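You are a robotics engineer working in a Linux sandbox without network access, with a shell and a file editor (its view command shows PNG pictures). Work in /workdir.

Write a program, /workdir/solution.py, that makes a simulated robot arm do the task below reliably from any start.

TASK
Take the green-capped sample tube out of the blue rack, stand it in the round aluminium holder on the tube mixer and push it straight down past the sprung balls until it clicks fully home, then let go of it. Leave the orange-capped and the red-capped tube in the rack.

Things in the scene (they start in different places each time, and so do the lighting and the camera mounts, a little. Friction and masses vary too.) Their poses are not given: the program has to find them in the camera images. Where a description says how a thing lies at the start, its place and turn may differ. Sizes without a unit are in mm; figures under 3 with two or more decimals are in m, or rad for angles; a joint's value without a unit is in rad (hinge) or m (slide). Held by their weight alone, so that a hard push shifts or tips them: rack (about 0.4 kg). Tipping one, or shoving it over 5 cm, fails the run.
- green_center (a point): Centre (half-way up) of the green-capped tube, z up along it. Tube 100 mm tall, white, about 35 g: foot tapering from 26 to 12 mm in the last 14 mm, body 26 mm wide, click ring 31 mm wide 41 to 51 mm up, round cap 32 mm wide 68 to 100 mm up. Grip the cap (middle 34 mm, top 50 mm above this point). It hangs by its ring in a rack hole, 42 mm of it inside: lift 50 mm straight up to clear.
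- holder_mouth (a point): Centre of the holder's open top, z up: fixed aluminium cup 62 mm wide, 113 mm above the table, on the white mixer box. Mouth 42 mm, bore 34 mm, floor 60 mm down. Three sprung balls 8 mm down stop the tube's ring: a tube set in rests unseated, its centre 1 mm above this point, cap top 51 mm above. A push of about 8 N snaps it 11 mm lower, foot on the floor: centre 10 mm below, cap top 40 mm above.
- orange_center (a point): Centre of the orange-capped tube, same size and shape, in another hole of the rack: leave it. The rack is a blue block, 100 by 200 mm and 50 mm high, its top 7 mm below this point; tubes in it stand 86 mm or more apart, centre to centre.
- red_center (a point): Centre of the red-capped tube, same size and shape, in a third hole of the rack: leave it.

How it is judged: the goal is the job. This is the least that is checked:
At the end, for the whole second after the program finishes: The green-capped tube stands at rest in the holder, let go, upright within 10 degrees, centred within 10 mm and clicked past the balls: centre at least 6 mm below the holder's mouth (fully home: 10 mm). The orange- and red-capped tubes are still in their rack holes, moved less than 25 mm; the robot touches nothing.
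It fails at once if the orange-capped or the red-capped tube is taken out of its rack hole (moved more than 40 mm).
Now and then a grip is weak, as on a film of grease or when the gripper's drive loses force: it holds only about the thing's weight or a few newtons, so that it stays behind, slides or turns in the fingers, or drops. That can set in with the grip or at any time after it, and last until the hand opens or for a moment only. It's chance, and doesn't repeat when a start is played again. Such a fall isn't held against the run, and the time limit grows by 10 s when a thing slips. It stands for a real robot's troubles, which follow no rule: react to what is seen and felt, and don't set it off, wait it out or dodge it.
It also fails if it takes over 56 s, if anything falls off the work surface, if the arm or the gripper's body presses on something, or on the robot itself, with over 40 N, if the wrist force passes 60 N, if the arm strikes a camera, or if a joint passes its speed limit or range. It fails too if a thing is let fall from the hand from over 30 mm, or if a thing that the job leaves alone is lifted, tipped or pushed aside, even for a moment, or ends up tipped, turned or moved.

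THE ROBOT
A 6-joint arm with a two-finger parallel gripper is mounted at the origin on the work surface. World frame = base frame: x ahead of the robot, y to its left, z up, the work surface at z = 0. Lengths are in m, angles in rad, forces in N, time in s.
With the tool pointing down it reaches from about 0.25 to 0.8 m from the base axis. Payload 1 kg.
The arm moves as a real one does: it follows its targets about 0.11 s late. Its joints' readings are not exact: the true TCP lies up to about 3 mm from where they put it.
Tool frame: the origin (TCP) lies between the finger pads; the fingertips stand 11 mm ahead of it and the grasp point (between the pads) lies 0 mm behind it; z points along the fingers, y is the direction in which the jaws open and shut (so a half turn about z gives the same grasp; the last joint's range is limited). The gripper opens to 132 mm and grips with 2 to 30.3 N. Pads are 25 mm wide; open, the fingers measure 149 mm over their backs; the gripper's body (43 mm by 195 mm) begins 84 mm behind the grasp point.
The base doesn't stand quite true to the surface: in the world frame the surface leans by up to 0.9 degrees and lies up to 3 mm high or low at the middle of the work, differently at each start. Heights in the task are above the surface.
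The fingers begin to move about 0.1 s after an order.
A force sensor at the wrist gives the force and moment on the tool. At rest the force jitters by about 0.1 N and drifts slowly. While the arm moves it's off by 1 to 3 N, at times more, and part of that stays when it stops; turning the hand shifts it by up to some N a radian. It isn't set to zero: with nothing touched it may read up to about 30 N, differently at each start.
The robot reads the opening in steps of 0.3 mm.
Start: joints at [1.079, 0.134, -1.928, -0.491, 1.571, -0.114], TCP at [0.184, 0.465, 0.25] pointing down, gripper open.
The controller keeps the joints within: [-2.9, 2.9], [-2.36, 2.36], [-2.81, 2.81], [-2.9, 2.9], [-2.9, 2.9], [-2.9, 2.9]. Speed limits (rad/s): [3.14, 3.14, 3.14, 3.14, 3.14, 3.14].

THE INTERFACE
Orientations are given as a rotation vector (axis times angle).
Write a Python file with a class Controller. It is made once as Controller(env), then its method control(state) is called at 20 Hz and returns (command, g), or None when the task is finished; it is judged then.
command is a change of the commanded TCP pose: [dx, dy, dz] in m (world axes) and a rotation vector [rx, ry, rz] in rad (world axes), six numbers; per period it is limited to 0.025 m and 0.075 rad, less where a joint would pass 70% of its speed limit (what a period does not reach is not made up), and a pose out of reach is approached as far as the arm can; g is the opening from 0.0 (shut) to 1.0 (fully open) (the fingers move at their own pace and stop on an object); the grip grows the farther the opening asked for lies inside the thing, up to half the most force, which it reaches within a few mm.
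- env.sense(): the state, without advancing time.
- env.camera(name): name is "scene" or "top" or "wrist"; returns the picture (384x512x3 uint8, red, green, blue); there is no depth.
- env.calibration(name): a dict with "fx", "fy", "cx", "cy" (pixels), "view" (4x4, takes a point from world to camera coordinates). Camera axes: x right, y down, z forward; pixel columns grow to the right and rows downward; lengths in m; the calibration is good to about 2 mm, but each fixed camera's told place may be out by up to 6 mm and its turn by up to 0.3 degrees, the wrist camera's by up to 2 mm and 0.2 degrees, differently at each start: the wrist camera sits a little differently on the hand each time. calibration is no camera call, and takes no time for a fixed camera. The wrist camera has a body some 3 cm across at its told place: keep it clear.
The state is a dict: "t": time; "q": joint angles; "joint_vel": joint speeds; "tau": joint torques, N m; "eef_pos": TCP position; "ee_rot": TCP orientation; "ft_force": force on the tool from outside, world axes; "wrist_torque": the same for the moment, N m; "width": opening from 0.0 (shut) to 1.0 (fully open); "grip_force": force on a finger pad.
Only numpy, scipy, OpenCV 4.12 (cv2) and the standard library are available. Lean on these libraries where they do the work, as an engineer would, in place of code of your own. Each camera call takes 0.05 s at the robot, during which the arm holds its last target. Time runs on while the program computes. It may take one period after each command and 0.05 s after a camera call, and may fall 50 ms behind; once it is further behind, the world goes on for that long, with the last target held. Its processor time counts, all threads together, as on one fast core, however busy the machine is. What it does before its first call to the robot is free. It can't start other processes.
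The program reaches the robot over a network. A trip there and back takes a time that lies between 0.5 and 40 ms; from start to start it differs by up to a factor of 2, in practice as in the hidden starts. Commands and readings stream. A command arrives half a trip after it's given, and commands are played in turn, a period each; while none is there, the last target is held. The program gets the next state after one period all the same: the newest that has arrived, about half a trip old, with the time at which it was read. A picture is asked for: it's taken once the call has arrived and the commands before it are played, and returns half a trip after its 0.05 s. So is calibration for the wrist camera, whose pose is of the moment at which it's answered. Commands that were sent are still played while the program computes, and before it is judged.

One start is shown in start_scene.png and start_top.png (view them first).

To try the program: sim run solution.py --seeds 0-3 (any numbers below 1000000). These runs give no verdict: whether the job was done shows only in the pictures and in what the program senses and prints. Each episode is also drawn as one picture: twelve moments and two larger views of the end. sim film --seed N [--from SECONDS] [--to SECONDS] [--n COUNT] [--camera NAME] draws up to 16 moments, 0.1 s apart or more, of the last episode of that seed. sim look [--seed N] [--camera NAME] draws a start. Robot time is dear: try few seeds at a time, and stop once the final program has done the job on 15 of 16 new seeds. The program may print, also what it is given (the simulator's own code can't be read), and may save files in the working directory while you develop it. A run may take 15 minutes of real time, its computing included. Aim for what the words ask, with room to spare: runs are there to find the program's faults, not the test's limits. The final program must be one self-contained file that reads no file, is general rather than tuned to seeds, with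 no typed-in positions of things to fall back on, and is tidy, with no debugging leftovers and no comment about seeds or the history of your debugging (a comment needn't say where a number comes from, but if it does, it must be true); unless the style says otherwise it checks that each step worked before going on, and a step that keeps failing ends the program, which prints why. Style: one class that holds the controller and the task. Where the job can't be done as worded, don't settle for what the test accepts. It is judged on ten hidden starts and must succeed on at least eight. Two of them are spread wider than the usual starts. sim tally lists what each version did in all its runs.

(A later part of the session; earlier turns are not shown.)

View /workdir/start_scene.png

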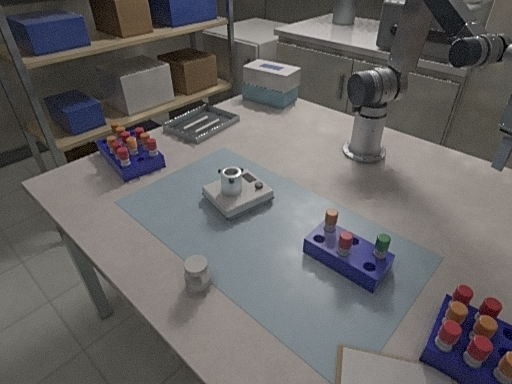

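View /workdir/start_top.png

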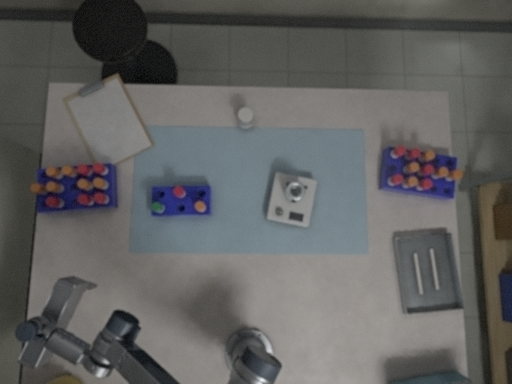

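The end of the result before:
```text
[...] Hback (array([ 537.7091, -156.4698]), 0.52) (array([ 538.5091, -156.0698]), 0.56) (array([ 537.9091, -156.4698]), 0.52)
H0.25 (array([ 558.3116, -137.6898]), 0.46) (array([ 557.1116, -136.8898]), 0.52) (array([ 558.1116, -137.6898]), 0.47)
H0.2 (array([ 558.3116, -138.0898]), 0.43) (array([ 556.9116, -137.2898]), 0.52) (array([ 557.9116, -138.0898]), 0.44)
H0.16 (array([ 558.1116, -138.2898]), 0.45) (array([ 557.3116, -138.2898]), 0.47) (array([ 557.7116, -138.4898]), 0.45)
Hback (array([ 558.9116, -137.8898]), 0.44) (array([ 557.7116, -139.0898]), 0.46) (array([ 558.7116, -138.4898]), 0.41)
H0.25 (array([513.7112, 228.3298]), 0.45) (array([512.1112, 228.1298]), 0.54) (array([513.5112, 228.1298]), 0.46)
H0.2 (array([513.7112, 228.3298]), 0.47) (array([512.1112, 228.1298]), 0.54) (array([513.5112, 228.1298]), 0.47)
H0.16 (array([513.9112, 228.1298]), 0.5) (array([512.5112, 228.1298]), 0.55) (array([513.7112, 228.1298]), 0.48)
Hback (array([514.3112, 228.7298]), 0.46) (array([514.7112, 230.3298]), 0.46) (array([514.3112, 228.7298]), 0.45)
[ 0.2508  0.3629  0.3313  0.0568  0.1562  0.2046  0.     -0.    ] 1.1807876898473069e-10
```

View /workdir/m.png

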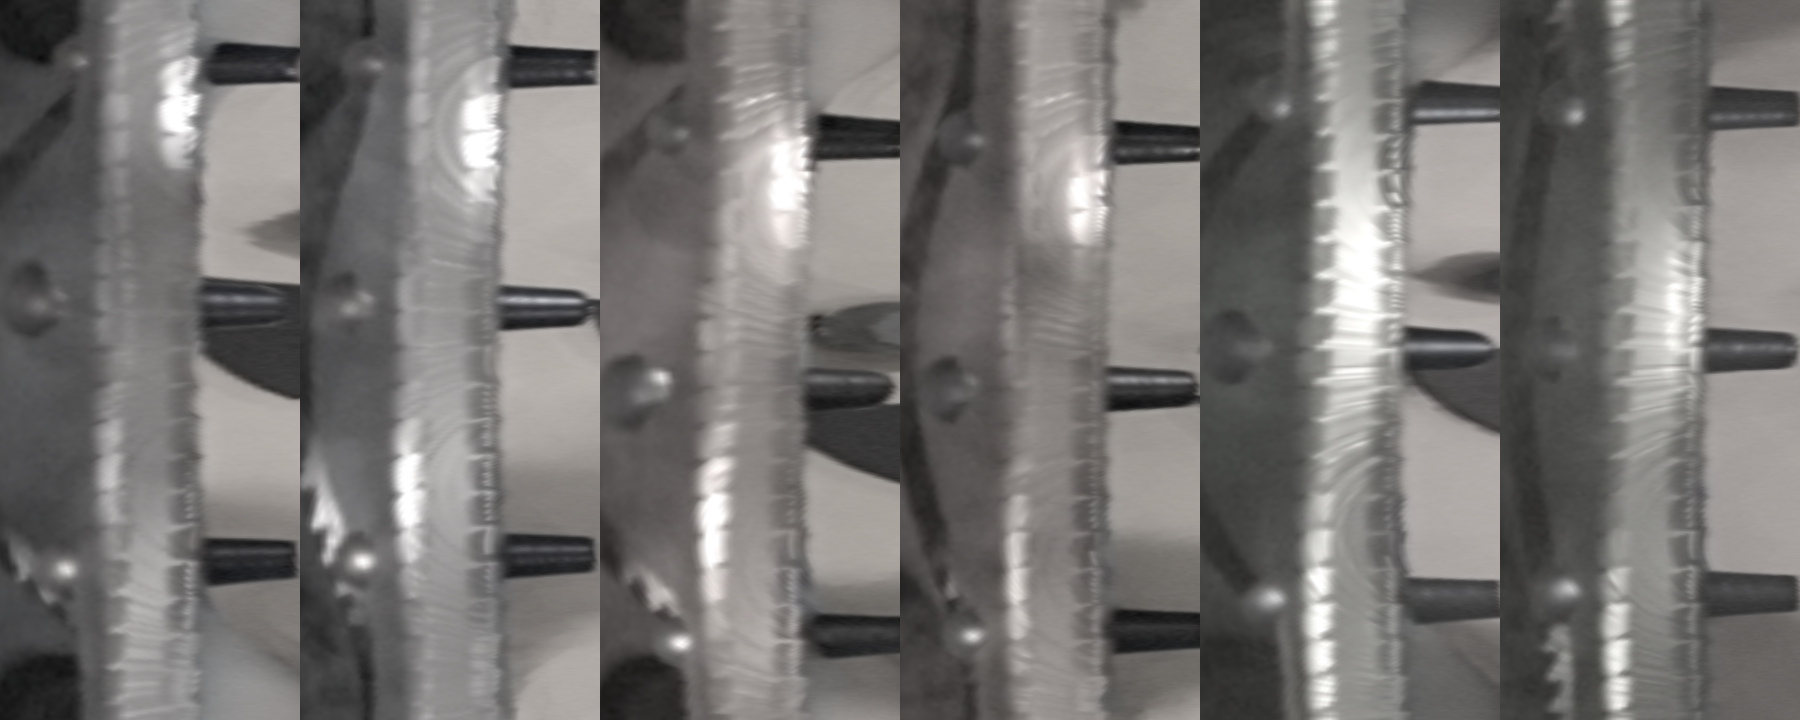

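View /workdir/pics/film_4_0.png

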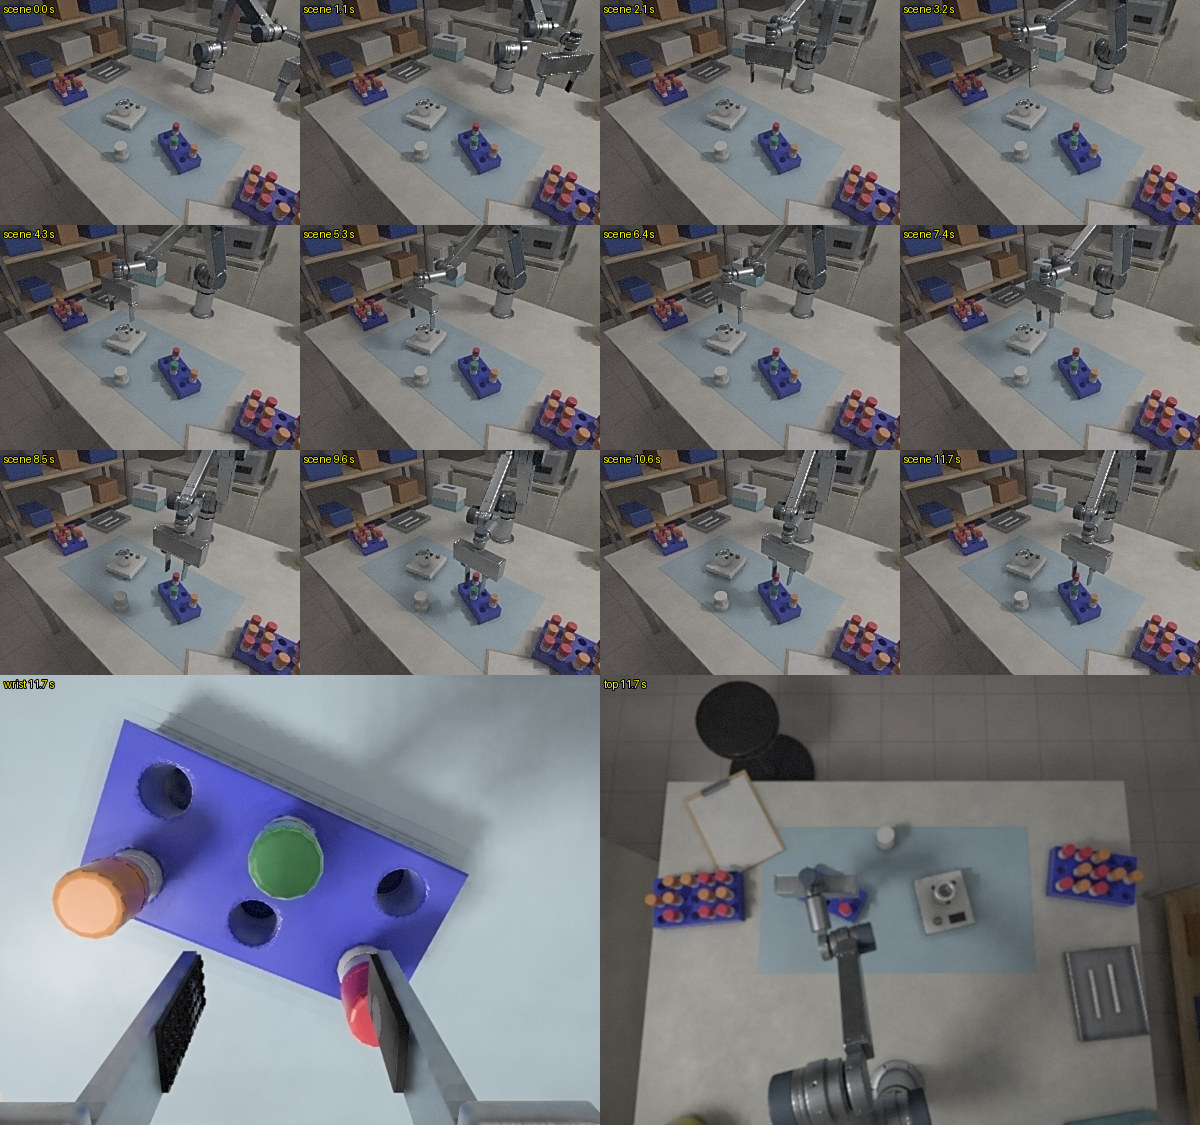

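```bash
cd /workdir; cat > solution.py <<'E'
"""Move the green-capped tube from its rack into the mixer's holder and click it home."""
from collections import namedtuple

import cv2
import numpy as np
from scipy.optimize import least_squares
from scipy.spatial.transform import Rotation

PERIOD = 0.05
UP = np.array([0.0, 0.0, 1.0])

CAP_RADIUS = 0.016
CAP_HALF = 0.016
CAP_TO_FOOT = 0.084
CAP_IN_RACK = 0.091
MOUTH_HEIGHT = 0.113
RIM_RADIUS = 0.030
CAP_SEATED = 0.024
JAW_SPAN = 0.132
CARRY_HEIGHT = 0.228

View = namedtuple("View", "image matrix eye")


class StepFailed(Exception):
    pass


def unit(v):
    return v / np.linalg.norm(v)


def pointing_down(yaw):
    return Rotation.from_euler("xz", [np.pi, yaw])


def project(view, points):
    uvw = points @ view.matrix[:, :3].T + view.matrix[:, 3]
    return uvw[..., :2] / uvw[..., 2:]


def on_level(view, pixels, height):
    rays = np.insert(pixels, 2, 1.0, axis=-1) @ np.linalg.inv(view.matrix[:, :3]).T
    return view.eye + rays * (height - view.eye[2]) / rays[..., 2:]


def triangulate(views, pixels):
    point = cv2.triangulatePoints(views[0].matrix, views[1].matrix, *pixels).ravel()
    return point[:3] / point[3]


def plan_view(view, centre, half, step):
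    size = int(2 * half / step) + 1
    to_world = np.array([[step, 0, centre[0] - half], [0, step, centre[1] - half], [0, 0, centre[2]], [0, 0, 1]])
    image = cv2.warpPerspective(view.image, view.matrix @ to_world, (size, size),
                                flags=cv2.INTER_LINEAR | cv2.WARP_INVERSE_MAP)
    return image, to_world[:3]


def find_circles(view, centre, half, step, radii, count=1):
    image, to_world = plan_view(view, centre, half, step)
    grey = cv2.GaussianBlur(np.log(image.mean(axis=2, dtype=np.float32) + 10), (0, 0), 1.0)
    gx, gy = cv2.Sobel(grey, -1, 1, 0, scale=1 / 8), cv2.Sobel(grey, -1, 0, 1, scale=1 / 8)
    power = gx ** 2 + gy ** 2 + 0.035 ** 2
    reach = int(max(radii) / step) + 6
    y, x = np.mgrid[-reach:reach + 1, -reach:reach + 1]
    band = sum(np.exp(-0.5 * ((np.hypot(x, y) * step - r) / max(0.0007, 0.6 * step)) ** 2) for r in radii)
    kernel = band * np.exp(2j * np.arctan2(y, x)) / band.sum()
    score = (cv2.filter2D((gx ** 2 - gy ** 2) / power, -1, kernel.real)
             + cv2.filter2D(2 * gx * gy / power, -1, kernel.imag))
    found = []
    for _ in range(count):
        _, best, _, pixel = cv2.minMaxLoc(score)
        found.append((to_world @ [*pixel, 1], best))
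        cv2.circle(score, pixel, reach, -1, cv2.FILLED)
    return found


def green_pixels(view):
    red, green, blue = cv2.split(cv2.blur(view.image, (3, 3)).astype(np.float32))
    mask = (green - np.maximum(red, blue) > 0.12 * (green + 25)).astype(np.uint8)
    count, labels, stats, _ = cv2.connectedComponentsWithStats(mask)
    if count < 2 or stats[1:, cv2.CC_STAT_AREA].max() < 15:
        return None
    return np.argwhere(labels == 1 + stats[1:, cv2.CC_STAT_AREA].argmax())[:, ::-1].astype(float)


def fit_cap_top(views, blobs, guess):
    angles = np.linspace(0, 2 * np.pi, 48, endpoint=False)
    ring = np.c_[np.cos(angles), np.sin(angles), np.zeros_like(angles)]
    hulls = [cv2.convexHull(blob.astype(np.float32))[:, 0].astype(float) for blob in blobs]
    sides = [ring[ring @ (view.eye - guess) < 0.012] for view in views]

    def misfit(x):
        return np.concatenate([((on_level(view, hull, x[2]) - x[:3]) @ side.T).max(axis=0) - x[3]
                               for view, hull, side in zip(views, hulls, sides)])

    fit = least_squares(misfit, [*guess, CAP_RADIUS], loss="soft_l1", f_scale=0.0005)
    return fit.x[:3], fit.x[3], np.sqrt(np.mean(fit.fun ** 2))


class Controller:
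    def __init__(self, env):
        self.env = env
        self.state = env.sense()
        self.position = np.array(self.state["eef_pos"])
        self.rotation = Rotation.from_rotvec(self.state["ee_rot"])
        self.opening = 1.0
        self.steps = self.task()

    def control(self, state):
        self.state = state
        return next(self.steps, None)

    def report(self, text):
        print(f"{self.state['t']:5.1f} s  {text}")

    def task(self):
        top = self.look("top")
        found = find_circles(top, (0.4, 0, MOUTH_HEIGHT), 0.6, 0.003, [0.018], 3)
        self.report(found)
        cap = on_level(top, green_pixels(top).mean(axis=0), CAP_IN_RACK + 0.01)
        self.opening = 0.5
        yield from self.move(found[0][0] + [-0.03, 0, 0.12], pointing_down(0))
        yield from self.settle()
        view = self.look("wrist")
        f = find_circles(view, found[0][0], 0.14, 0.001, [0.02, RIM_RADIUS], 2)
        self.report(f)
        views = yield from self.stereo(f[0][0], 0.16)
        mouth = f[0][0]
        for _ in range(2):
            fits = [find_circles(v, mouth, 0.042, 0.0004, [RIM_RADIUS])[0] for v in views]
            mouth = triangulate(views, [project(v, p) for v, (p, _) in zip(views, fits)])
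            self.report((mouth, fits))
        cap = yield from self.measure_cap(cap)
        yield from self.move(cap, speed=0.08)
        yield from self.settle()
        self.opening = 0.1
        yield from self.wait(0.8)
        self.look("wrist")
        yield from self.move([*cap[:2], CARRY_HEIGHT], speed=0.12)
        view = self.look("wrist")
        yield from self.move([*mouth[:2], CARRY_HEIGHT])
        yield from self.settle()
        view = self.look("wrist")
        zero = self.state["ft_force"].copy()
        while self.position[2] > mouth[2] + CAP_SEATED - 0.006:
            force = self.state["ft_force"] - zero
            if force[2] > 18:
                break
            speed = 0.05 if self.position[2] > mouth[2] + 0.05 else 0.012
            side = np.clip(0.00005 * force * (np.abs(force) > 1.5), -0.0003, 0.0003)
            yield self.command(self.position + [side[0], side[1], -speed * PERIOD], self.rotation)
        yield from self.wait(0.3)
        self.look("wrist")
        self.opening = 0.5
        yield from self.wait(0.6)
        yield from self.move(self.position + 0.05 * UP)
        cap = yield from self.measure_cap(mouth + CAP_SEATED * UP)
        self.report(cap - mouth)

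    def measure_cap(self, cap):
        views = yield from self.stereo(cap, max(cap[2] + 0.055, 0.15))
        blobs = [green_pixels(v) for v in views]
        centre = triangulate(views, [b.mean(axis=0) for b in blobs])
        top, radius, error = fit_cap_top(views, blobs, centre + 0.008 * UP)
        self.report((centre, top, radius, error))
        return top - CAP_HALF * UP

    def stereo(self, point, height):
        views = []
        for offset in (-0.077, 0.0):
            yield from self.move([point[0] + offset, point[1], height])
            yield from self.settle()
            views.append(self.look("wrist"))
        return views

    def look(self, name):
        image = self.env.camera(name)
        c = self.env.calibration(name)
        pose = np.array(c["view"])
        lens = np.array([[c["fx"], 0, c["cx"]], [0, c["fy"], c["cy"]], [0, 0, 1]])
        return View(image, lens @ pose[:3], -pose[:3, :3].T @ pose[:3, 3])

    def command(self, position, rotation):
        change = np.r_[position - self.position, (rotation * self.rotation.inv()).as_rotvec()]
        self.position, self.rotation = position, rotation
        return change, self.opening

    def wait(self, seconds):
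        for _ in range(round(seconds / PERIOD)):
            yield self.command(self.position, self.rotation)

    def settle(self):
        yield from self.wait(0.25)
        for _ in range(12):
            if np.abs(self.state["joint_vel"]).max() < 0.01:
                return
            yield from self.wait(PERIOD)

    def move(self, position, rotation=None, speed=0.25):
        start, start_rotation = self.position, self.rotation
        shift = np.asarray(position) - start
        turn = np.zeros(3) if rotation is None else (rotation * start_rotation.inv()).as_rotvec()
        duration = max(np.linalg.norm(shift) / speed, np.linalg.norm(turn) / 0.8, 2 * np.linalg.norm(shift) ** 0.5)
        for phase in np.linspace(0, np.pi, int(duration / PERIOD) + 2)[1:]:
            share = (1 - np.cos(phase)) / 2
            yield self.command(start + share * shift, Rotation.from_rotvec(share * turn) * start_rotation)
E
cat > wrap.py <<'E'

import pickle, os
np.set_printoptions(precision=4, suppress=True, linewidth=170)
Base = Controller
class Controller(Base):
    def __init__(s, env):
        s.rec=[]; s.log=[]
        super().__init__(env)
        s.key='%d'%abs(env.calibration('top')['view'][0][3]*1e6)
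        print('key',s.key)
    def look(s,name):
        v=super().look(name); s.rec.append((s.state['t'],name,tuple(v),s.state)); return v
    def control(s,st):
        try: c=super().control(st)
        except Exception:
            s.dump(); raise
        s.log.append((st,s.position.copy(),s.opening))
        if c is None or (st['t']>55 and len(s.log)%40==0): s.dump()
        return HOOK(s,c) if c is not None else c
    def dump(s): pickle.dump((s.rec,s.log),open(f'data/r_{s.key}.pkl','wb'))
def HOOK(s,c): return c
E
cat solution.py wrap.py > dev.py; sim run dev.py --seeds 3-5
```

```text
seed 3: ran (20.31 s)
  peaks (forces smoothed over 0.04 s; joint_speed as a share of its limit): {'wrist_N': 21.38, 'joint_speed': 0.31}
  printed:
    key 5902
      0.0 s  [(array([0.478, 0.15 , 0.113]), 0.938522458076477), (array([ 0.343, -0.096,  0.113]), 0.8246197700500488), (array([0.559, 0.495, 0.113]), 0.8030352592468262)]
      1.9 s  [(array([0.475, 0.156, 0.113]), 0.6382409334182739), (array([0.438, 0.202, 0.113]), 0.23312318325042725)]
      4.0 s  (array([0.4742, 0.1555, 0.111 ]), [(array([0.4742, 0.1556, 0.113 ]), 0.4959806799888611), (array([0.475 , 0.1552, 0.113 ]), 0.4967730641365051)])
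      4.0 s  (array([0.4742, 0.1557, 0.111 ]), [(array([0.4742, 0.1559, 0.111 ]), 0.49821823835372925), (array([0.4742, 0.1555, 0.111 ]), 0.4916868209838867)])
      6.9 s  (array([ 0.3952, -0.2207,  0.0976]), array([ 0.3948, -0.2211,  0.1054]), np.float64(0.014500948771893564), np.float64(0.000176087533720364))
     19.0 s  (array([0.474 , 0.1559, 0.1412]), array([0.4736, 0.1557, 0.1521]), np.float64(0.015658016226833542), np.float64(0.0002848485033358751))
     19.0 s  [-0.0005  0.0001  0.0251]
seed 4: stopped at 5.25 s: the arm or the gripper's body pressed on something with over 40 N (arm upper on table_c0) (5.25 s)
  peaks (forces smoothed over 0.04 s; joint_speed as a share of its limit): {'wrist_N': 3.96, 'joint_speed': 0.66}
  printed:
    key 5605
      0.0 s  [(array([0.553, 0.546, 0.113]), 0.8074867129325867), (array([0.517, 0.183, 0.113]), 0.728501558303833), (array([ 0.535, -0.192,  0.113]), 0.7120651602745056)]
      1.8 s  [(array([0.588, 0.65 , 0.113]), 0.2622847259044647), (array([0.524, 0.585, 0.113]), 0.2552315890789032)]
      3.9 s  (array([0.6021, 0.6404, 0.2021]), [(array([0.5836, 0.6208, 0.113 ]), 0.16471239924430847), (array([0.5996, 0.6692, 0.113 ]), 0.1670340895652771)])
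      3.9 s  (array([0.5896, 0.6404, 0.2051]), [(array([0.5793, 0.6312, 0.2021]), 0.1695689857006073), (array([0.5993, 0.6488, 0.2021]), 0.1738370805978775)])
seed 5: ran (20.81 s)
  peaks (forces smoothed over 0.04 s; joint_speed as a share of its limit): {'wrist_N': 21.02, 'joint_speed': 0.25}
  printed:
    key 1579
      0.0 s  [(array([0.541, 0.21 , 0.113]), 0.9274451732635498), (array([0.562, 0.498, 0.113]), 0.8057845830917358), (array([0.556, 0.549, 0.113]), 0.7575424909591675)]
      2.0 s  [(array([0.541, 0.211, 0.113]), 0.715146541595459), (array([0.49 , 0.208, 0.113]), 0.23666611313819885)]
      4.1 s  (array([0.5414, 0.211 , 0.1131]), [(array([0.5414, 0.2114, 0.113 ]), 0.4990500509738922), (array([0.5414, 0.2106, 0.113 ]), 0.4827675521373749)])
      4.1 s  (array([0.5414, 0.211 , 0.1131]), [(array([0.5414, 0.2114, 0.1131]), 0.5006844997406006), (array([0.5414, 0.2106, 0.1131]), 0.4840964078903198)])
      7.1 s  (array([ 0.5598, -0.234 ,  0.1021]), array([ 0.5594, -0.2342,  0.1044]), np.float64(0.014534168006860743), np.float64(0.00014918855668228406))
     19.5 s  (array([0.5427, 0.2119, 0.1459]), array([0.5423, 0.2119, 0.1548]), np.float64(0.015727122625635123), np.float64(0.00035170932672944994))
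     19.5 s  [0.0009 0.0009 0.0257]
seed 3 drawn, picture: /workdir/pics/film_7_3.png
seed 4 drawn, picture: /workdir/pics/film_7_4.png
seed 5 drawn, picture: /workdir/pics/film_7_5.png
3 run
```

```bash
cd /workdir; cat > tr.py <<'E'
import pickle,sys,cv2,numpy as np
np.set_printoptions(precision=1,suppress=True,linewidth=170)
rec,log=pickle.load(open(f'data/r_{sys.argv[1]}.pkl','rb'))
a,b,k=float(sys.argv[2]),float(sys.argv[3]),int(sys.argv[4])
L=[l for l in log if a<=l[0]['t']<=b]; z=L[0][0]['ft_force']
for st,p,g in L[::k]: print('%.2f'%st['t'],p*1e3,(st['eef_pos']-p)*1e3,st['ft_force']-z,'w %.1f g %.1f'%(st['width']*132,st['grip_force']))
ims=[cv2.putText(r[2][0][...,::-1].copy(),'%.1f'%r[0],(5,20),0,.7,(0,255,255),2) for r in rec]
while len(ims)%4: ims.append(ims[0]*0)
cv2.imwrite('m.png',np.vstack([np.hstack(ims[i:i+4]) for i in range(0,len(ims),4)]))
E
python3 tr.py 1579 8 17 2;python3 tr.py 5902 7.5 17 2
```

View /workdir/m.png

View /workdir/pics/film_7_4.png

```text
8.03 [ 559.4 -234.2   88.4] [-0.3  0.4  0.8] [0. 0. 0.] w 66.0 g 0.0
8.12 [ 559.4 -234.2   88.4] [0.1 0.2 0.4] [-0.2 -0.6  0.2] w 66.0 g 0.0
8.22 [ 559.4 -234.2   88.4] [0.1 0.2 0.4] [-0.5 -0.5  0.3] w 66.0 g 0.0
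8.32 [ 559.4 -234.2   88.4] [0.2 0.2 0.5] [-0.6 -0.4  0.5] w 66.0 g 0.0
8.43 [ 559.4 -234.2   88.4] [0.2 0.2 0.5] [-0.4 -0.5  0.1] w 50.9 g 0.0
8.53 [ 559.4 -234.2   88.4] [0.2 0.2 0.5] [-0.5 -0.6  0.3] w 31.4 g 15.2
8.62 [ 559.4 -234.2   88.4] [0.2 0.2 0.5] [-0.5 -0.6  0.3] w 31.4 g 15.1
8.72 [ 559.4 -234.2   88.4] [0.2 0.2 0.5] [-0.5 -0.7  0.2] w 31.4 g 15.1
8.82 [ 559.4 -234.2   88.4] [0.2 0.2 0.5] [-0.6 -0.8  0.4] w 31.4 g 15.1
8.93 [ 559.4 -234.2   88.4] [0.2 0.2 0.5] [-0.6 -0.8  0.4] w 31.4 g 15.1
9.03 [ 559.4 -234.2   89. ] [ 0.2  0.2 -0.1] [-0.5 -0.7  0.5] w 31.4 g 15.1
9.18 [ 559.4 -234.2   93.8] [ 0.2  0.2 -4.8] [-0.5 -0.8  0.4] w 31.4 g 15.1
9.28 [ 559.4 -234.2  102.9] [ -0.4   0.5 -13.7] [-0.1 -1.4 -0.1] w 31.4 g 15.1
9.38 [ 559.4 -234.2  115.7] [ -2.    1.3 -21.3] [ 0.1 -0.6 -1.4] w 31.4 g 15.1
9.48 [ 559.4 -234.2  131.5] [ -2.4   1.6 -25.5] [-1.4 -1.  -0.9] w 31.4 g 15.1
9.58 [ 559.4 -234.2  149.1] [ -1.6   1.1 -27.3] [-1.3 -0.9  0.3] w 31.4 g 15.1
9.68 [ 559.4 -234.2  167.3] [ -1.5   1.1 -28.7] [-0.4 -1.4  1.7] w 31.4 g 15.1
9.78 [ 559.4 -234.2  184.9] [ -1.4   1.  -28.2] [ 0.8 -3.   0.2] w 31.4 g 15.1
9.88 [ 559.4 -234.2  200.7] [ -1.2   0.9 -25.8] [-1.6 -0.2  0.5] w 31.4 g 15.1
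9.98 [ 559.4 -234.2  213.6] [ -1.1   0.8 -21.8] [-0.3 -0.6  0.7] w 31.4 g 15.1
10.08 [ 559.4 -234.2  222.7] [ -0.9   0.8 -16.3] [-0.9 -1.6  0.9] w 31.4 g 15.1
10.18 [ 559.4 -234.2  227.4] [-0.8  0.7 -9.7] [0.2 0.  0.8] w 31.4 g 15.1
10.28 [ 559.4 -233.3  228. ] [-0.3 -0.4 -2.9] [-1.  -1.6 -0.6] w 31.4 g 15.1
10.44 [ 559.1 -226.6  228. ] [ 0.1 -7.  -0.2] [-0.8 -0.4 -0.3] w 31.4 g 15.1
10.54 [ 558.6 -213.3  228. ] [  1.6 -17.3   1.3] [-0.1 -1.4  0.2] w 31.4 g 15.1
10.64 [ 557.8 -193.9  228. ] [  2.  -26.7   1.6] [ 0.2  0.  -0.5] w 31.4 g 15.1
10.74 [ 556.8 -169.   228. ] [  1.7 -34.5   0.8] [ 0.1  0.4 -0.5] w 31.4 g 15.1
10.84 [ 555.6 -139.3  228. ] [  1.9 -41.6   0.7] [-0.  -0.5 -1.3] w 31.4 g 15.1
10.94 [ 554.2 -105.7  228. ] [  2.2 -47.8   0.8] [-0.3 -1.4 -0. ] w 31.4 g 15.1
11.04 [552.8 -69.2 228. ] [  2.4 -52.5   0.9] [-0.6 -0.5  2.3] w 31.4 g 15.1
11.14 [551.2 -31.  228. ] [  2.5 -55.6   1. ] [ 2.   1.1 -0.4] w 31.4 g 15.1
11.24 [549.6   7.8 228. ] [  2.5 -57.    1. ] [ 0.4  0.1 -1.1] w 31.4 g 15.1
11.34 [548.1  46.  228. ] [  2.4 -56.6   1.1] [-0.6 -1.1  0.1] w 31.4 g 15.1
11.44 [546.6  82.5 228. ] [  2.2 -54.5   1.1] [-1.  -0.5 -0.1] w 31.4 g 15.1
11.54 [545.3 116.1 228. ] [  0.5 -50.7   1.2] [-0.9 -2.2  0.2] w 31.4 g 15.1
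11.64 [544.1 145.8 228. ] [ -0.1 -45.3   2.4] [ 0.5 -0.2  1.7] w 31.4 g 15.1
11.74 [543.1 170.7 228. ] [ -0.3 -38.5   2.8] [-0.2 -1.5 -2.3] w 31.7 g 4.9
11.84 [542.3 190.1 228. ] [ -0.7 -30.4   2.7] [ 0.2 -1.4  1. ] w 31.4 g 15.2
11.94 [541.7 203.4 228. ] [ -1.2 -21.4   2.7] [0.3 0.2 0.1] w 31.4 g 15.2
12.04 [541.5 210.1 228. ] [ -1.6 -11.7   2.6] [-0.5  0.4 -0.2] w 31.4 g 15.2
12.14 [541.4 211.  228. ] [-1.2 -2.8  2. ] [-0.4  0.4  1. ] w 31.4 g 15.2
12.24 [541.4 211.  228. ] [-0.7  0.3  1.2] [-0.2 -0.3  0.4] w 31.4 g 15.2
12.34 [541.4 211.  228. ] [-0.5  0.4  0.8] [-0.7 -0.7  0. ] w 31.4 g 15.2
12.49 [541.4 211.  223. ] [-0.2  0.4  5.7] [-0.6 -0.7  0.4] w 31.4 g 15.1
12.59 [541.4 211.  218. ] [0.6 0.6 9.3] [-0.7 -0.8  0.1] w 31.4 g 15.1
12.69 [541.4 211.  213. ] [ 1.8  0.9 10.5] [-0.5 -0.8 -0.1] w 31.4 g 15.2
12.79 [541.4 211.  208. ] [0.7 0.6 8.8] [-0.2 -1.   0.6] w 31.4 g 15.1
12.89 [541.4 211.  203. ] [0.3 0.4 8.1] [-0.5 -1.  -0.4] w 31.4 g 15.2
12.99 [541.4 211.  198. ] [0.3 0.4 8.1] [-1.4 -0.5 -0.3] w 31.4 g 15.2
13.09 [541.4 211.  193. ] [0.2 0.4 8. ] [-0.5 -0.  -0. ] w 31.4 g 15.2
13.19 [541.4 211.  188. ] [0.1 0.4 7.9] [-1.  -0.4 -0.9] w 31.4 g 15.1
13.29 [541.4 211.  183. ] [0.1 0.4 7.9] [-0.9 -0.1 -0.5] w 31.4 g 15.1
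13.39 [541.4 211.  178. ] [0.1 0.4 7.9] [-1.1 -0.6  0.2] w 31.4 g 15.2
13.49 [541.4 211.  173. ] [0.1 0.4 7.9] [-0.3 -1.1  0.4] w 31.4 g 15.1
13.59 [541.4 211.  168. ] [0.1 0.4 7.9] [-1.  -0.   0.4] w 31.4 g 15.2
13.69 [541.4 211.  163. ] [0.1 0.4 7.9] [-0.6 -1.1 -0.6] w 31.4 g 15.1
13.79 [541.4 211.  161.8] [0.  0.3 4.1] [-0.5 -0.9 -0.2] w 31.4 g 15.2
13.89 [541.4 211.  160.6] [-0.3  0.3  1.8] [-0.5 -0.8 -0.1] w 31.4 g 15.2
13.99 [541.4 211.  159.4] [0.  0.3 2.2] [-0.4 -0.8  0.4] w 31.4 g 15.2
14.09 [541.4 211.  158.2] [0.2 0.4 2.6] [-0.8 -0.9  0.3] w 31.4 g 15.1
14.19 [541.4 211.  157. ] [0.1 0.4 2.5] [-0.6 -0.2  0.3] w 31.4 g 15.1
14.29 [541.4 211.  155.8] [0.1 0.4 2.4] [-0.2 -0.7 -0.3] w 31.4 g 15.2
14.39 [541.4 211.  154.6] [0.1 0.4 2.3] [-0.2 -0.9 -0.3] w 31.4 g 15.2
14.49 [541.4 211.  153.4] [0.1 0.4 2.3] [-0.5 -0.7 -0.1] w 31.4 g 15.2
14.59 [541.4 211.  152.2] [0.1 0.4 2.3] [-0.3 -0.7 -0.1] w 31.4 g 15.2
14.69 [541.4 211.  151. ] [0.4 0.3 2.6] [-0.4 -1.4  1.8] w 31.4 g 15.2
14.79 [541.3 210.9 149.8] [0.8 0.4 3.3] [-2.3 -2.6  5.3] w 31.4 g 15.2
14.89 [541.1 210.7 148.6] [1.4 0.7 4. ] [-3.3 -2.8  8.5] w 31.4 g 15.2
14.99 [540.8 210.7 147.4] [1.8 0.8 4.6] [-2.9 -1.3  9.5] w 31.4 g 15.2
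15.09 [540.7 210.7 146.2] [2.1 0.9 5. ] [-2.1 -0.1  8.2] w 31.4 g 15.2
15.19 [540.5 210.7 145. ] [2.  0.8 4.9] [-2.9 -0.5  8.3] w 31.4 g 15.2
15.29 [540.5 210.7 143.8] [0.6 0.4 3.1] [-0.4 -0.2 -0.8] w 31.4 g 15.2
15.39 [540.7 210.9 142.6] [-0.1  0.1  2. ] [ 1.3  0.3 -1. ] w 31.4 g 15.2
15.49 [540.8 210.9 141.4] [-0.1  0.1  1.9] [ 1.  -0.2 -1.1] w 31.4 g 15.2
15.59 [540.8 210.9 140.2] [0.5 0.3 2.7] [-0.4 -1.4  3.7] w 31.4 g 15.2
15.69 [540.8 210.8 139. ] [1.1 0.5 3.8] [-0.8 -2.4  7.5] w 31.4 g 15.2
15.79 [540.8 210.6 137.8] [1.8 0.8 4.9] [-1.7 -3.3 10.7] w 31.4 g 15.2
15.89 [540.7 210.3 136.6] [2.6 1.2 6. ] [-2.6 -3.2 13.3] w 31.4 g 15.2
15.99 [540.4 210.1 135.4] [3.4 1.6 7. ] [-3.3 -3.2 16.5] w 31.4 g 15.2
16.09 [540.3 209.9 134.8] [4.  1.8 7.4] [-3.5 -3.5 19.4] w 31.4 g 15.2
16.19 [540.3 209.9 134.8] [4.3 1.8 7.2] [-4.1 -3.5 20.9] w 31.4 g 15.2
16.29 [540.3 209.9 134.8] [4.3 1.8 7.2] [-3.9 -3.5 20.8] w 31.4 g 15.2
16.39 [540.3 209.9 134.8] [4.3 1.8 7.2] [-4.  -3.5 20.8] w 31.4 g 15.2
16.55 [540.3 209.9 134.8] [4.3 1.8 7.2] [-4.1 -3.5 20.8] w 31.4 g 15.2
16.65 [540.3 209.9 134.8] [0.5 0.8 1.5] [-1.2 -0.6  0.7] w 46.4 g 0.0
16.75 [540.3 209.9 134.8] [-0.7  0.6 -0.6] [-0.7 -0.6  0.4] w 63.0 g 0.0
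16.85 [540.3 209.9 134.8] [-0.8  0.6 -0.7] [-0.6 -0.8  0.2] w 65.7 g 0.0
16.95 [540.3 209.9 134.8] [-0.8  0.3 -0.8] [-0.6 -0.9  0.5] w 66.0 g 0.0
7.53 [ 394.9 -222.1  102.6] [ 1.2 -1.8 18.5] [0. 0. 0.] w 66.0 g 0.0
7.62 [ 394.9 -221.5   94.4] [ 1.  -1.4 14.8] [-0.8  0.7  0.5] w 66.0 g 0.0
7.72 [ 394.8 -221.2   90. ] [ 0.7 -0.9  9.2] [-1.3 -0.6  0.8] w 66.0 g 0.0
7.83 [ 394.8 -221.1   89.4] [ 0.4 -0.2  3.1] [-1.6 -0.6  0.9] w 66.0 g 0.0
7.92 [ 394.8 -221.1   89.4] [0.2 0.1 0.6] [-1.5  0.   0.8] w 66.0 g 0.0
8.03 [ 394.8 -221.1   89.4] [ 0.4 -0.   0.8] [-1.4  0.2  1.2] w 66.0 g 0.0
8.12 [ 394.8 -221.1   89.4] [0.4 0.  0.7] [-1.2  0.   1. ] w 66.0 g 0.0
8.22 [ 394.8 -221.1   89.4] [0.3 0.1 0.7] [-1.4  0.2  0.8] w 60.6 g 0.0
8.32 [ 394.8 -221.1   89.4] [0.2 0.1 0.6] [-1.4  0.1  0.7] w 39.8 g 0.0
8.43 [ 394.8 -221.1   89.4] [0.2 0.1 0.6] [-1.2 -0.3  0.9] w 31.4 g 15.2
8.53 [ 394.8 -221.1   89.4] [0.2 0.1 0.6] [-1.2 -0.2  0.8] w 31.4 g 15.2
8.62 [ 394.8 -221.1   89.4] [0.2 0.1 0.6] [-1.3 -0.1  0.7] w 31.4 g 15.2
8.72 [ 394.8 -221.1   89.4] [0.2 0.1 0.6] [-1.3 -0.2  0.8] w 31.4 g 15.2
8.82 [ 394.8 -221.1   89.4] [0.2 0.1 0.6] [-1.5 -0.2  0.7] w 31.4 g 15.2
8.98 [ 394.8 -221.1   91.8] [ 0.2  0.1 -1.7] [-1.3 -0.2  0.7] w 31.4 g 15.2
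9.08 [ 394.8 -221.1   98.7] [ 0.1  0.2 -8.7] [-0.5 -0.4  0.6] w 31.4 g 15.2
9.18 [ 394.8 -221.1  109.7] [ -1.6   1.5 -17.3] [-0.2 -1.1 -0.3] w 31.4 g 15.2
9.28 [ 394.8 -221.1  124. ] [ -2.9   2.4 -23.2] [-1.6 -0.4  0.1] w 31.4 g 15.2
9.38 [ 394.8 -221.1  140.8] [ -2.7   2.3 -27. ] [-2.5 -0.1 -0.1] w 31.4 g 15.1
9.48 [ 394.8 -221.1  158.7] [ -2.5   2.2 -29.4] [-1.2 -0.9  1.3] w 31.4 g 15.1
9.58 [ 394.8 -221.1  176.6] [ -2.3   2.  -29.9] [-1.8 -0.6  1.9] w 31.4 g 15.1
9.68 [ 394.8 -221.1  193.3] [ -2.1   1.8 -28.5] [-1.5 -0.7  1.8] w 31.4 g 15.1
9.78 [ 394.8 -221.1  207.7] [ -1.9   1.7 -25.3] [-2.   0.6  1. ] w 31.4 g 15.1
9.88 [ 394.8 -221.1  218.7] [ -1.7   1.5 -20.5] [-0.4 -0.3  1.2] w 31.4 g 15.1
9.98 [ 394.8 -221.1  225.6] [ -1.5   1.4 -14.6] [-1.3 -0.7 -0.9] w 31.4 g 15.1
10.08 [ 394.8 -221.1  228. ] [-1.4  1.3 -7.8] [-0.9  1.   0.1] w 31.4 g 15.1
10.24 [ 395.6 -217.3  228. ] [-1.4 -3.1 -1.1] [-1.  -0.6  0.6] w 31.4 g 15.1
10.34 [ 398.  -205.9  228. ] [ -3.2 -13.1  -0.7] [-1.9 -0.6 -0.1] w 31.4 g 15.1
10.44 [ 401.9 -187.4  228. ] [ -3.9 -25.1   1.5] [-3.  -1.3 -0.4] w 31.4 g 15.1
10.54 [ 407.2 -162.5  228. ] [ -5.8 -34.8   1.9] [-1.5 -0.1  1.6] w 31.4 g 15.1
10.64 [ 413.5 -132.4  228. ] [ -7.8 -43.    1.6] [-2.7 -0.6 -0.9] w 31.4 g 15.1
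10.74 [420.7 -98.2 228. ] [ -9.1 -49.7   1.7] [-1.   1.3 -1.5] w 31.4 g 15.1
10.84 [428.5 -61.3 228. ] [-10.  -54.3   1.8] [-1.6  1.1 -1.2] w 31.4 g 15.1
10.94 [436.5 -23.2 228. ] [-10.6 -56.7   1.9] [-1.5 -0.3  0.5] w 31.4 g 15.1
11.04 [444.5  14.5 228. ] [-12.6 -56.2   1.7] [-2.5  0.8  1. ] w 31.4 g 15.1
11.14 [452.   50.2 228. ] [-12.8 -53.9   1.9] [-1.4  0.4 -1.3] w 31.4 g 15.1
11.24 [458.8  82.6 228. ] [-11.6 -49.5   2.3] [-2.9  1.9  1. ] w 31.4 g 15.1
11.34 [464.6 110.2 228. ] [-10.3 -43.    2.3] [-1.7 -0.   0.9] w 31.4 g 15.1
11.44 [469.2 132.  228. ] [ -8.7 -34.6   2.3] [-2.4  1.5  0.9] w 31.4 g 15.1
11.54 [472.4 147.  228. ] [ -6.8 -24.7   2.3] [-1.9  1.4  1.1] w 31.4 g 15.1
11.64 [474.  154.7 228. ] [ -4.6 -13.8   2.2] [-0.3 -0.3  0.4] w 31.4 g 15.1
11.74 [474.2 155.7 228. ] [-2.2 -3.4  2. ] [-0.9  1.7 -0.3] w 31.4 g 15.2
11.84 [474.2 155.7 228. ] [-0.9  0.4  1.4] [-1.3  0.9 -0.1] w 31.4 g 15.1
11.94 [474.2 155.7 228. ] [-0.6  0.4  0.9] [-1.3  0.5  0.3] w 31.4 g 15.1
12.09 [474.2 155.7 223. ] [-0.3  0.4  5.7] [-1.1  0.3  0.7] w 31.4 g 15.1
12.19 [474.2 155.7 218. ] [0.8 0.6 9.5] [-1.4 -0.1  1.1] w 31.4 g 15.1
12.29 [474.2 155.7 213. ] [ 1.9  0.8 10.4] [-1.7  0.5  1.7] w 31.4 g 15.1
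12.39 [474.2 155.7 208. ] [0.7 0.5 8.7] [-1.4  1.1  0.8] w 31.4 g 15.1
12.49 [474.2 155.7 203. ] [0.3 0.5 8.1] [-0.7  0.2  0.4] w 31.4 g 15.1
12.59 [474.2 155.7 198. ] [0.3 0.4 8.1] [-1.5  0.7 -0.1] w 31.4 g 15.1
12.69 [474.2 155.7 193. ] [0.2 0.4 8. ] [-1.4  0.7  0.9] w 31.4 g 15.1
12.79 [474.2 155.7 188. ] [0.1 0.4 7.9] [-1.3  0.4  0.9] w 31.4 g 15.1
12.89 [474.2 155.7 183. ] [0.1 0.4 7.9] [-0.5  0.2  0. ] w 31.4 g 15.1
12.99 [474.2 155.7 178. ] [0.1 0.4 7.9] [-0.9  0.5  0.5] w 31.4 g 15.1
13.09 [474.2 155.7 173. ] [0.1 0.4 7.9] [-1.7  0.5  0.7] w 31.4 g 15.1
13.19 [474.2 155.7 168. ] [0.  0.3 7.8] [-1.7  0.   0.2] w 31.4 g 15.2
13.29 [474.2 155.7 163. ] [-0.   0.3  7.8] [-2.7 -1.   0.7] w 31.4 g 15.2
13.39 [474.2 155.7 159.9] [0.  0.3 5.9] [-1.8 -0.4  0.9] w 31.4 g 15.2
13.49 [474.2 155.7 158.7] [-0.2  0.3  2.5] [-0.5  0.6  0.1] w 31.4 g 15.1
13.59 [474.2 155.7 157.5] [-0.1  0.3  1.9] [-1.5 -0.  -0.3] w 31.4 g 15.1
13.69 [474.2 155.7 156.3] [0.1 0.3 2.4] [-2.  -0.2  0.8] w 31.4 g 15.2
13.79 [474.2 155.7 155.1] [0.1 0.3 2.5] [-2.1 -0.5  1.4] w 31.4 g 15.2
13.89 [474.2 155.7 153.9] [0.1 0.3 2.4] [-2.  -0.5  0.7] w 31.4 g 15.2
13.99 [474.2 155.7 152.7] [0.1 0.3 2.3] [-2.2 -0.1  1. ] w 31.4 g 15.2
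14.09 [474.2 155.7 151.5] [0.1 0.3 2.3] [-2.5  0.2  0.7] w 31.4 g 15.2
14.19 [474.2 155.7 150.3] [0.1 0.3 2.3] [-1.8  0.1  0.6] w 31.4 g 15.2
14.29 [474.2 155.7 149.1] [0.1 0.3 2.3] [-1.6  0.3  0.5] w 31.4 g 15.2
14.39 [474.1 155.7 147.9] [0.2 0.3 2.4] [-3.  -1.   2.8] w 31.4 g 15.2
14.49 [473.9 155.4 146.7] [0.9 0.6 3. ] [-3.9 -2.3  6.2] w 31.4 g 15.2
14.59 [473.6 155.1 145.5] [1.3 0.7 3.4] [-3.7 -3.   6.7] w 31.4 g 15.2
14.69 [473.3 154.8 144.3] [1.7 0.7 3.8] [-3.9 -1.9  8. ] w 31.4 g 15.2
14.79 [473.1 154.8 143.1] [1.9 0.7 4.1] [-3.  -0.4  7. ] w 31.4 g 15.2
14.89 [473.  154.8 141.9] [1.9 0.6 4.3] [-3.1 -1.1  9.2] w 31.4 g 15.2
14.99 [472.9 154.7 140.7] [2.2 0.8 4.6] [-1.2 -0.4  3.9] w 31.4 g 15.2
15.09 [472.9 154.7 139.5] [0.4 0.6 2.6] [-0.1  0.2  0.2] w 31.4 g 15.1
15.19 [473.1 154.7 138.3] [-0.3  0.5  1.9] [ 1.   0.8 -1. ] w 31.4 g 15.1
15.29 [473.1 154.7 137.1] [-0.1  0.3  2.1] [-0.4 -0.2  0.4] w 31.4 g 15.1
15.39 [473.1 154.7 135.9] [0.7 0.3 2.9] [-0.9  0.3  5.1] w 31.4 g 15.2
15.49 [473.1 154.7 134.7] [1.6 0.4 4. ] [-2.  -0.8  9.6] w 31.4 g 15.2
15.59 [473.  154.5 133.5] [2.6 0.6 5.1] [-3.6 -1.8 13.6] w 31.4 g 15.2
15.69 [472.7 154.3 132.3] [3.7 0.9 6.2] [-4.4 -2.3 18.1] w 31.4 g 15.2
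15.79 [472.7 154.3 132.3] [4.2 0.8 6. ] [-4.7 -1.8 21. ] w 31.4 g 15.2
15.89 [472.7 154.3 132.3] [4.4 0.8 5.9] [-5.4 -2.  22. ] w 31.4 g 15.2
15.99 [472.7 154.3 132.3] [4.4 0.8 5.9] [-5.5 -1.9 21.7] w 31.4 g 15.2
16.15 [472.7 154.3 132.3] [4.4 0.8 5.9] [-5.3 -1.9 21.8] w 31.4 g 15.2
16.25 [472.7 154.3 132.3] [2.7 0.5 3.8] [-0.   0.2  3.5] w 36.5 g 0.0
16.35 [472.7 154.3 132.3] [-0.  -0.1  0.2] [-1.2  0.   0.4] w 57.3 g 0.0
16.45 [472.7 154.3 132.3] [-0.2 -0.1 -0.2] [-1.2  0.2  1. ] w 64.8 g 0.0
16.55 [472.7 154.3 132.3] [-0.4 -0.1 -0.3] [-1.2  0.1  0.9] w 66.0 g 0.0
16.65 [472.7 154.3 132.3] [-0.5 -0.1 -0.3] [-1.4  0.2  1. ] w 66.0 g 0.0
16.75 [472.7 154.3 138.1] [-0.5 -0.1 -6.2] [-1.1  0.   0.9] w 66.0 g 0.0
16.85 [472.7 154.3 153. ] [ -2.6  -0.5 -21.9] [-0.7  0.7 -0.6] w 66.0 g 0.0
16.95 [472.7 154.3 169.8] [ -4.7  -1.  -31.1] [-2.   1.3  0.7] w 66.0 g 0.0
```

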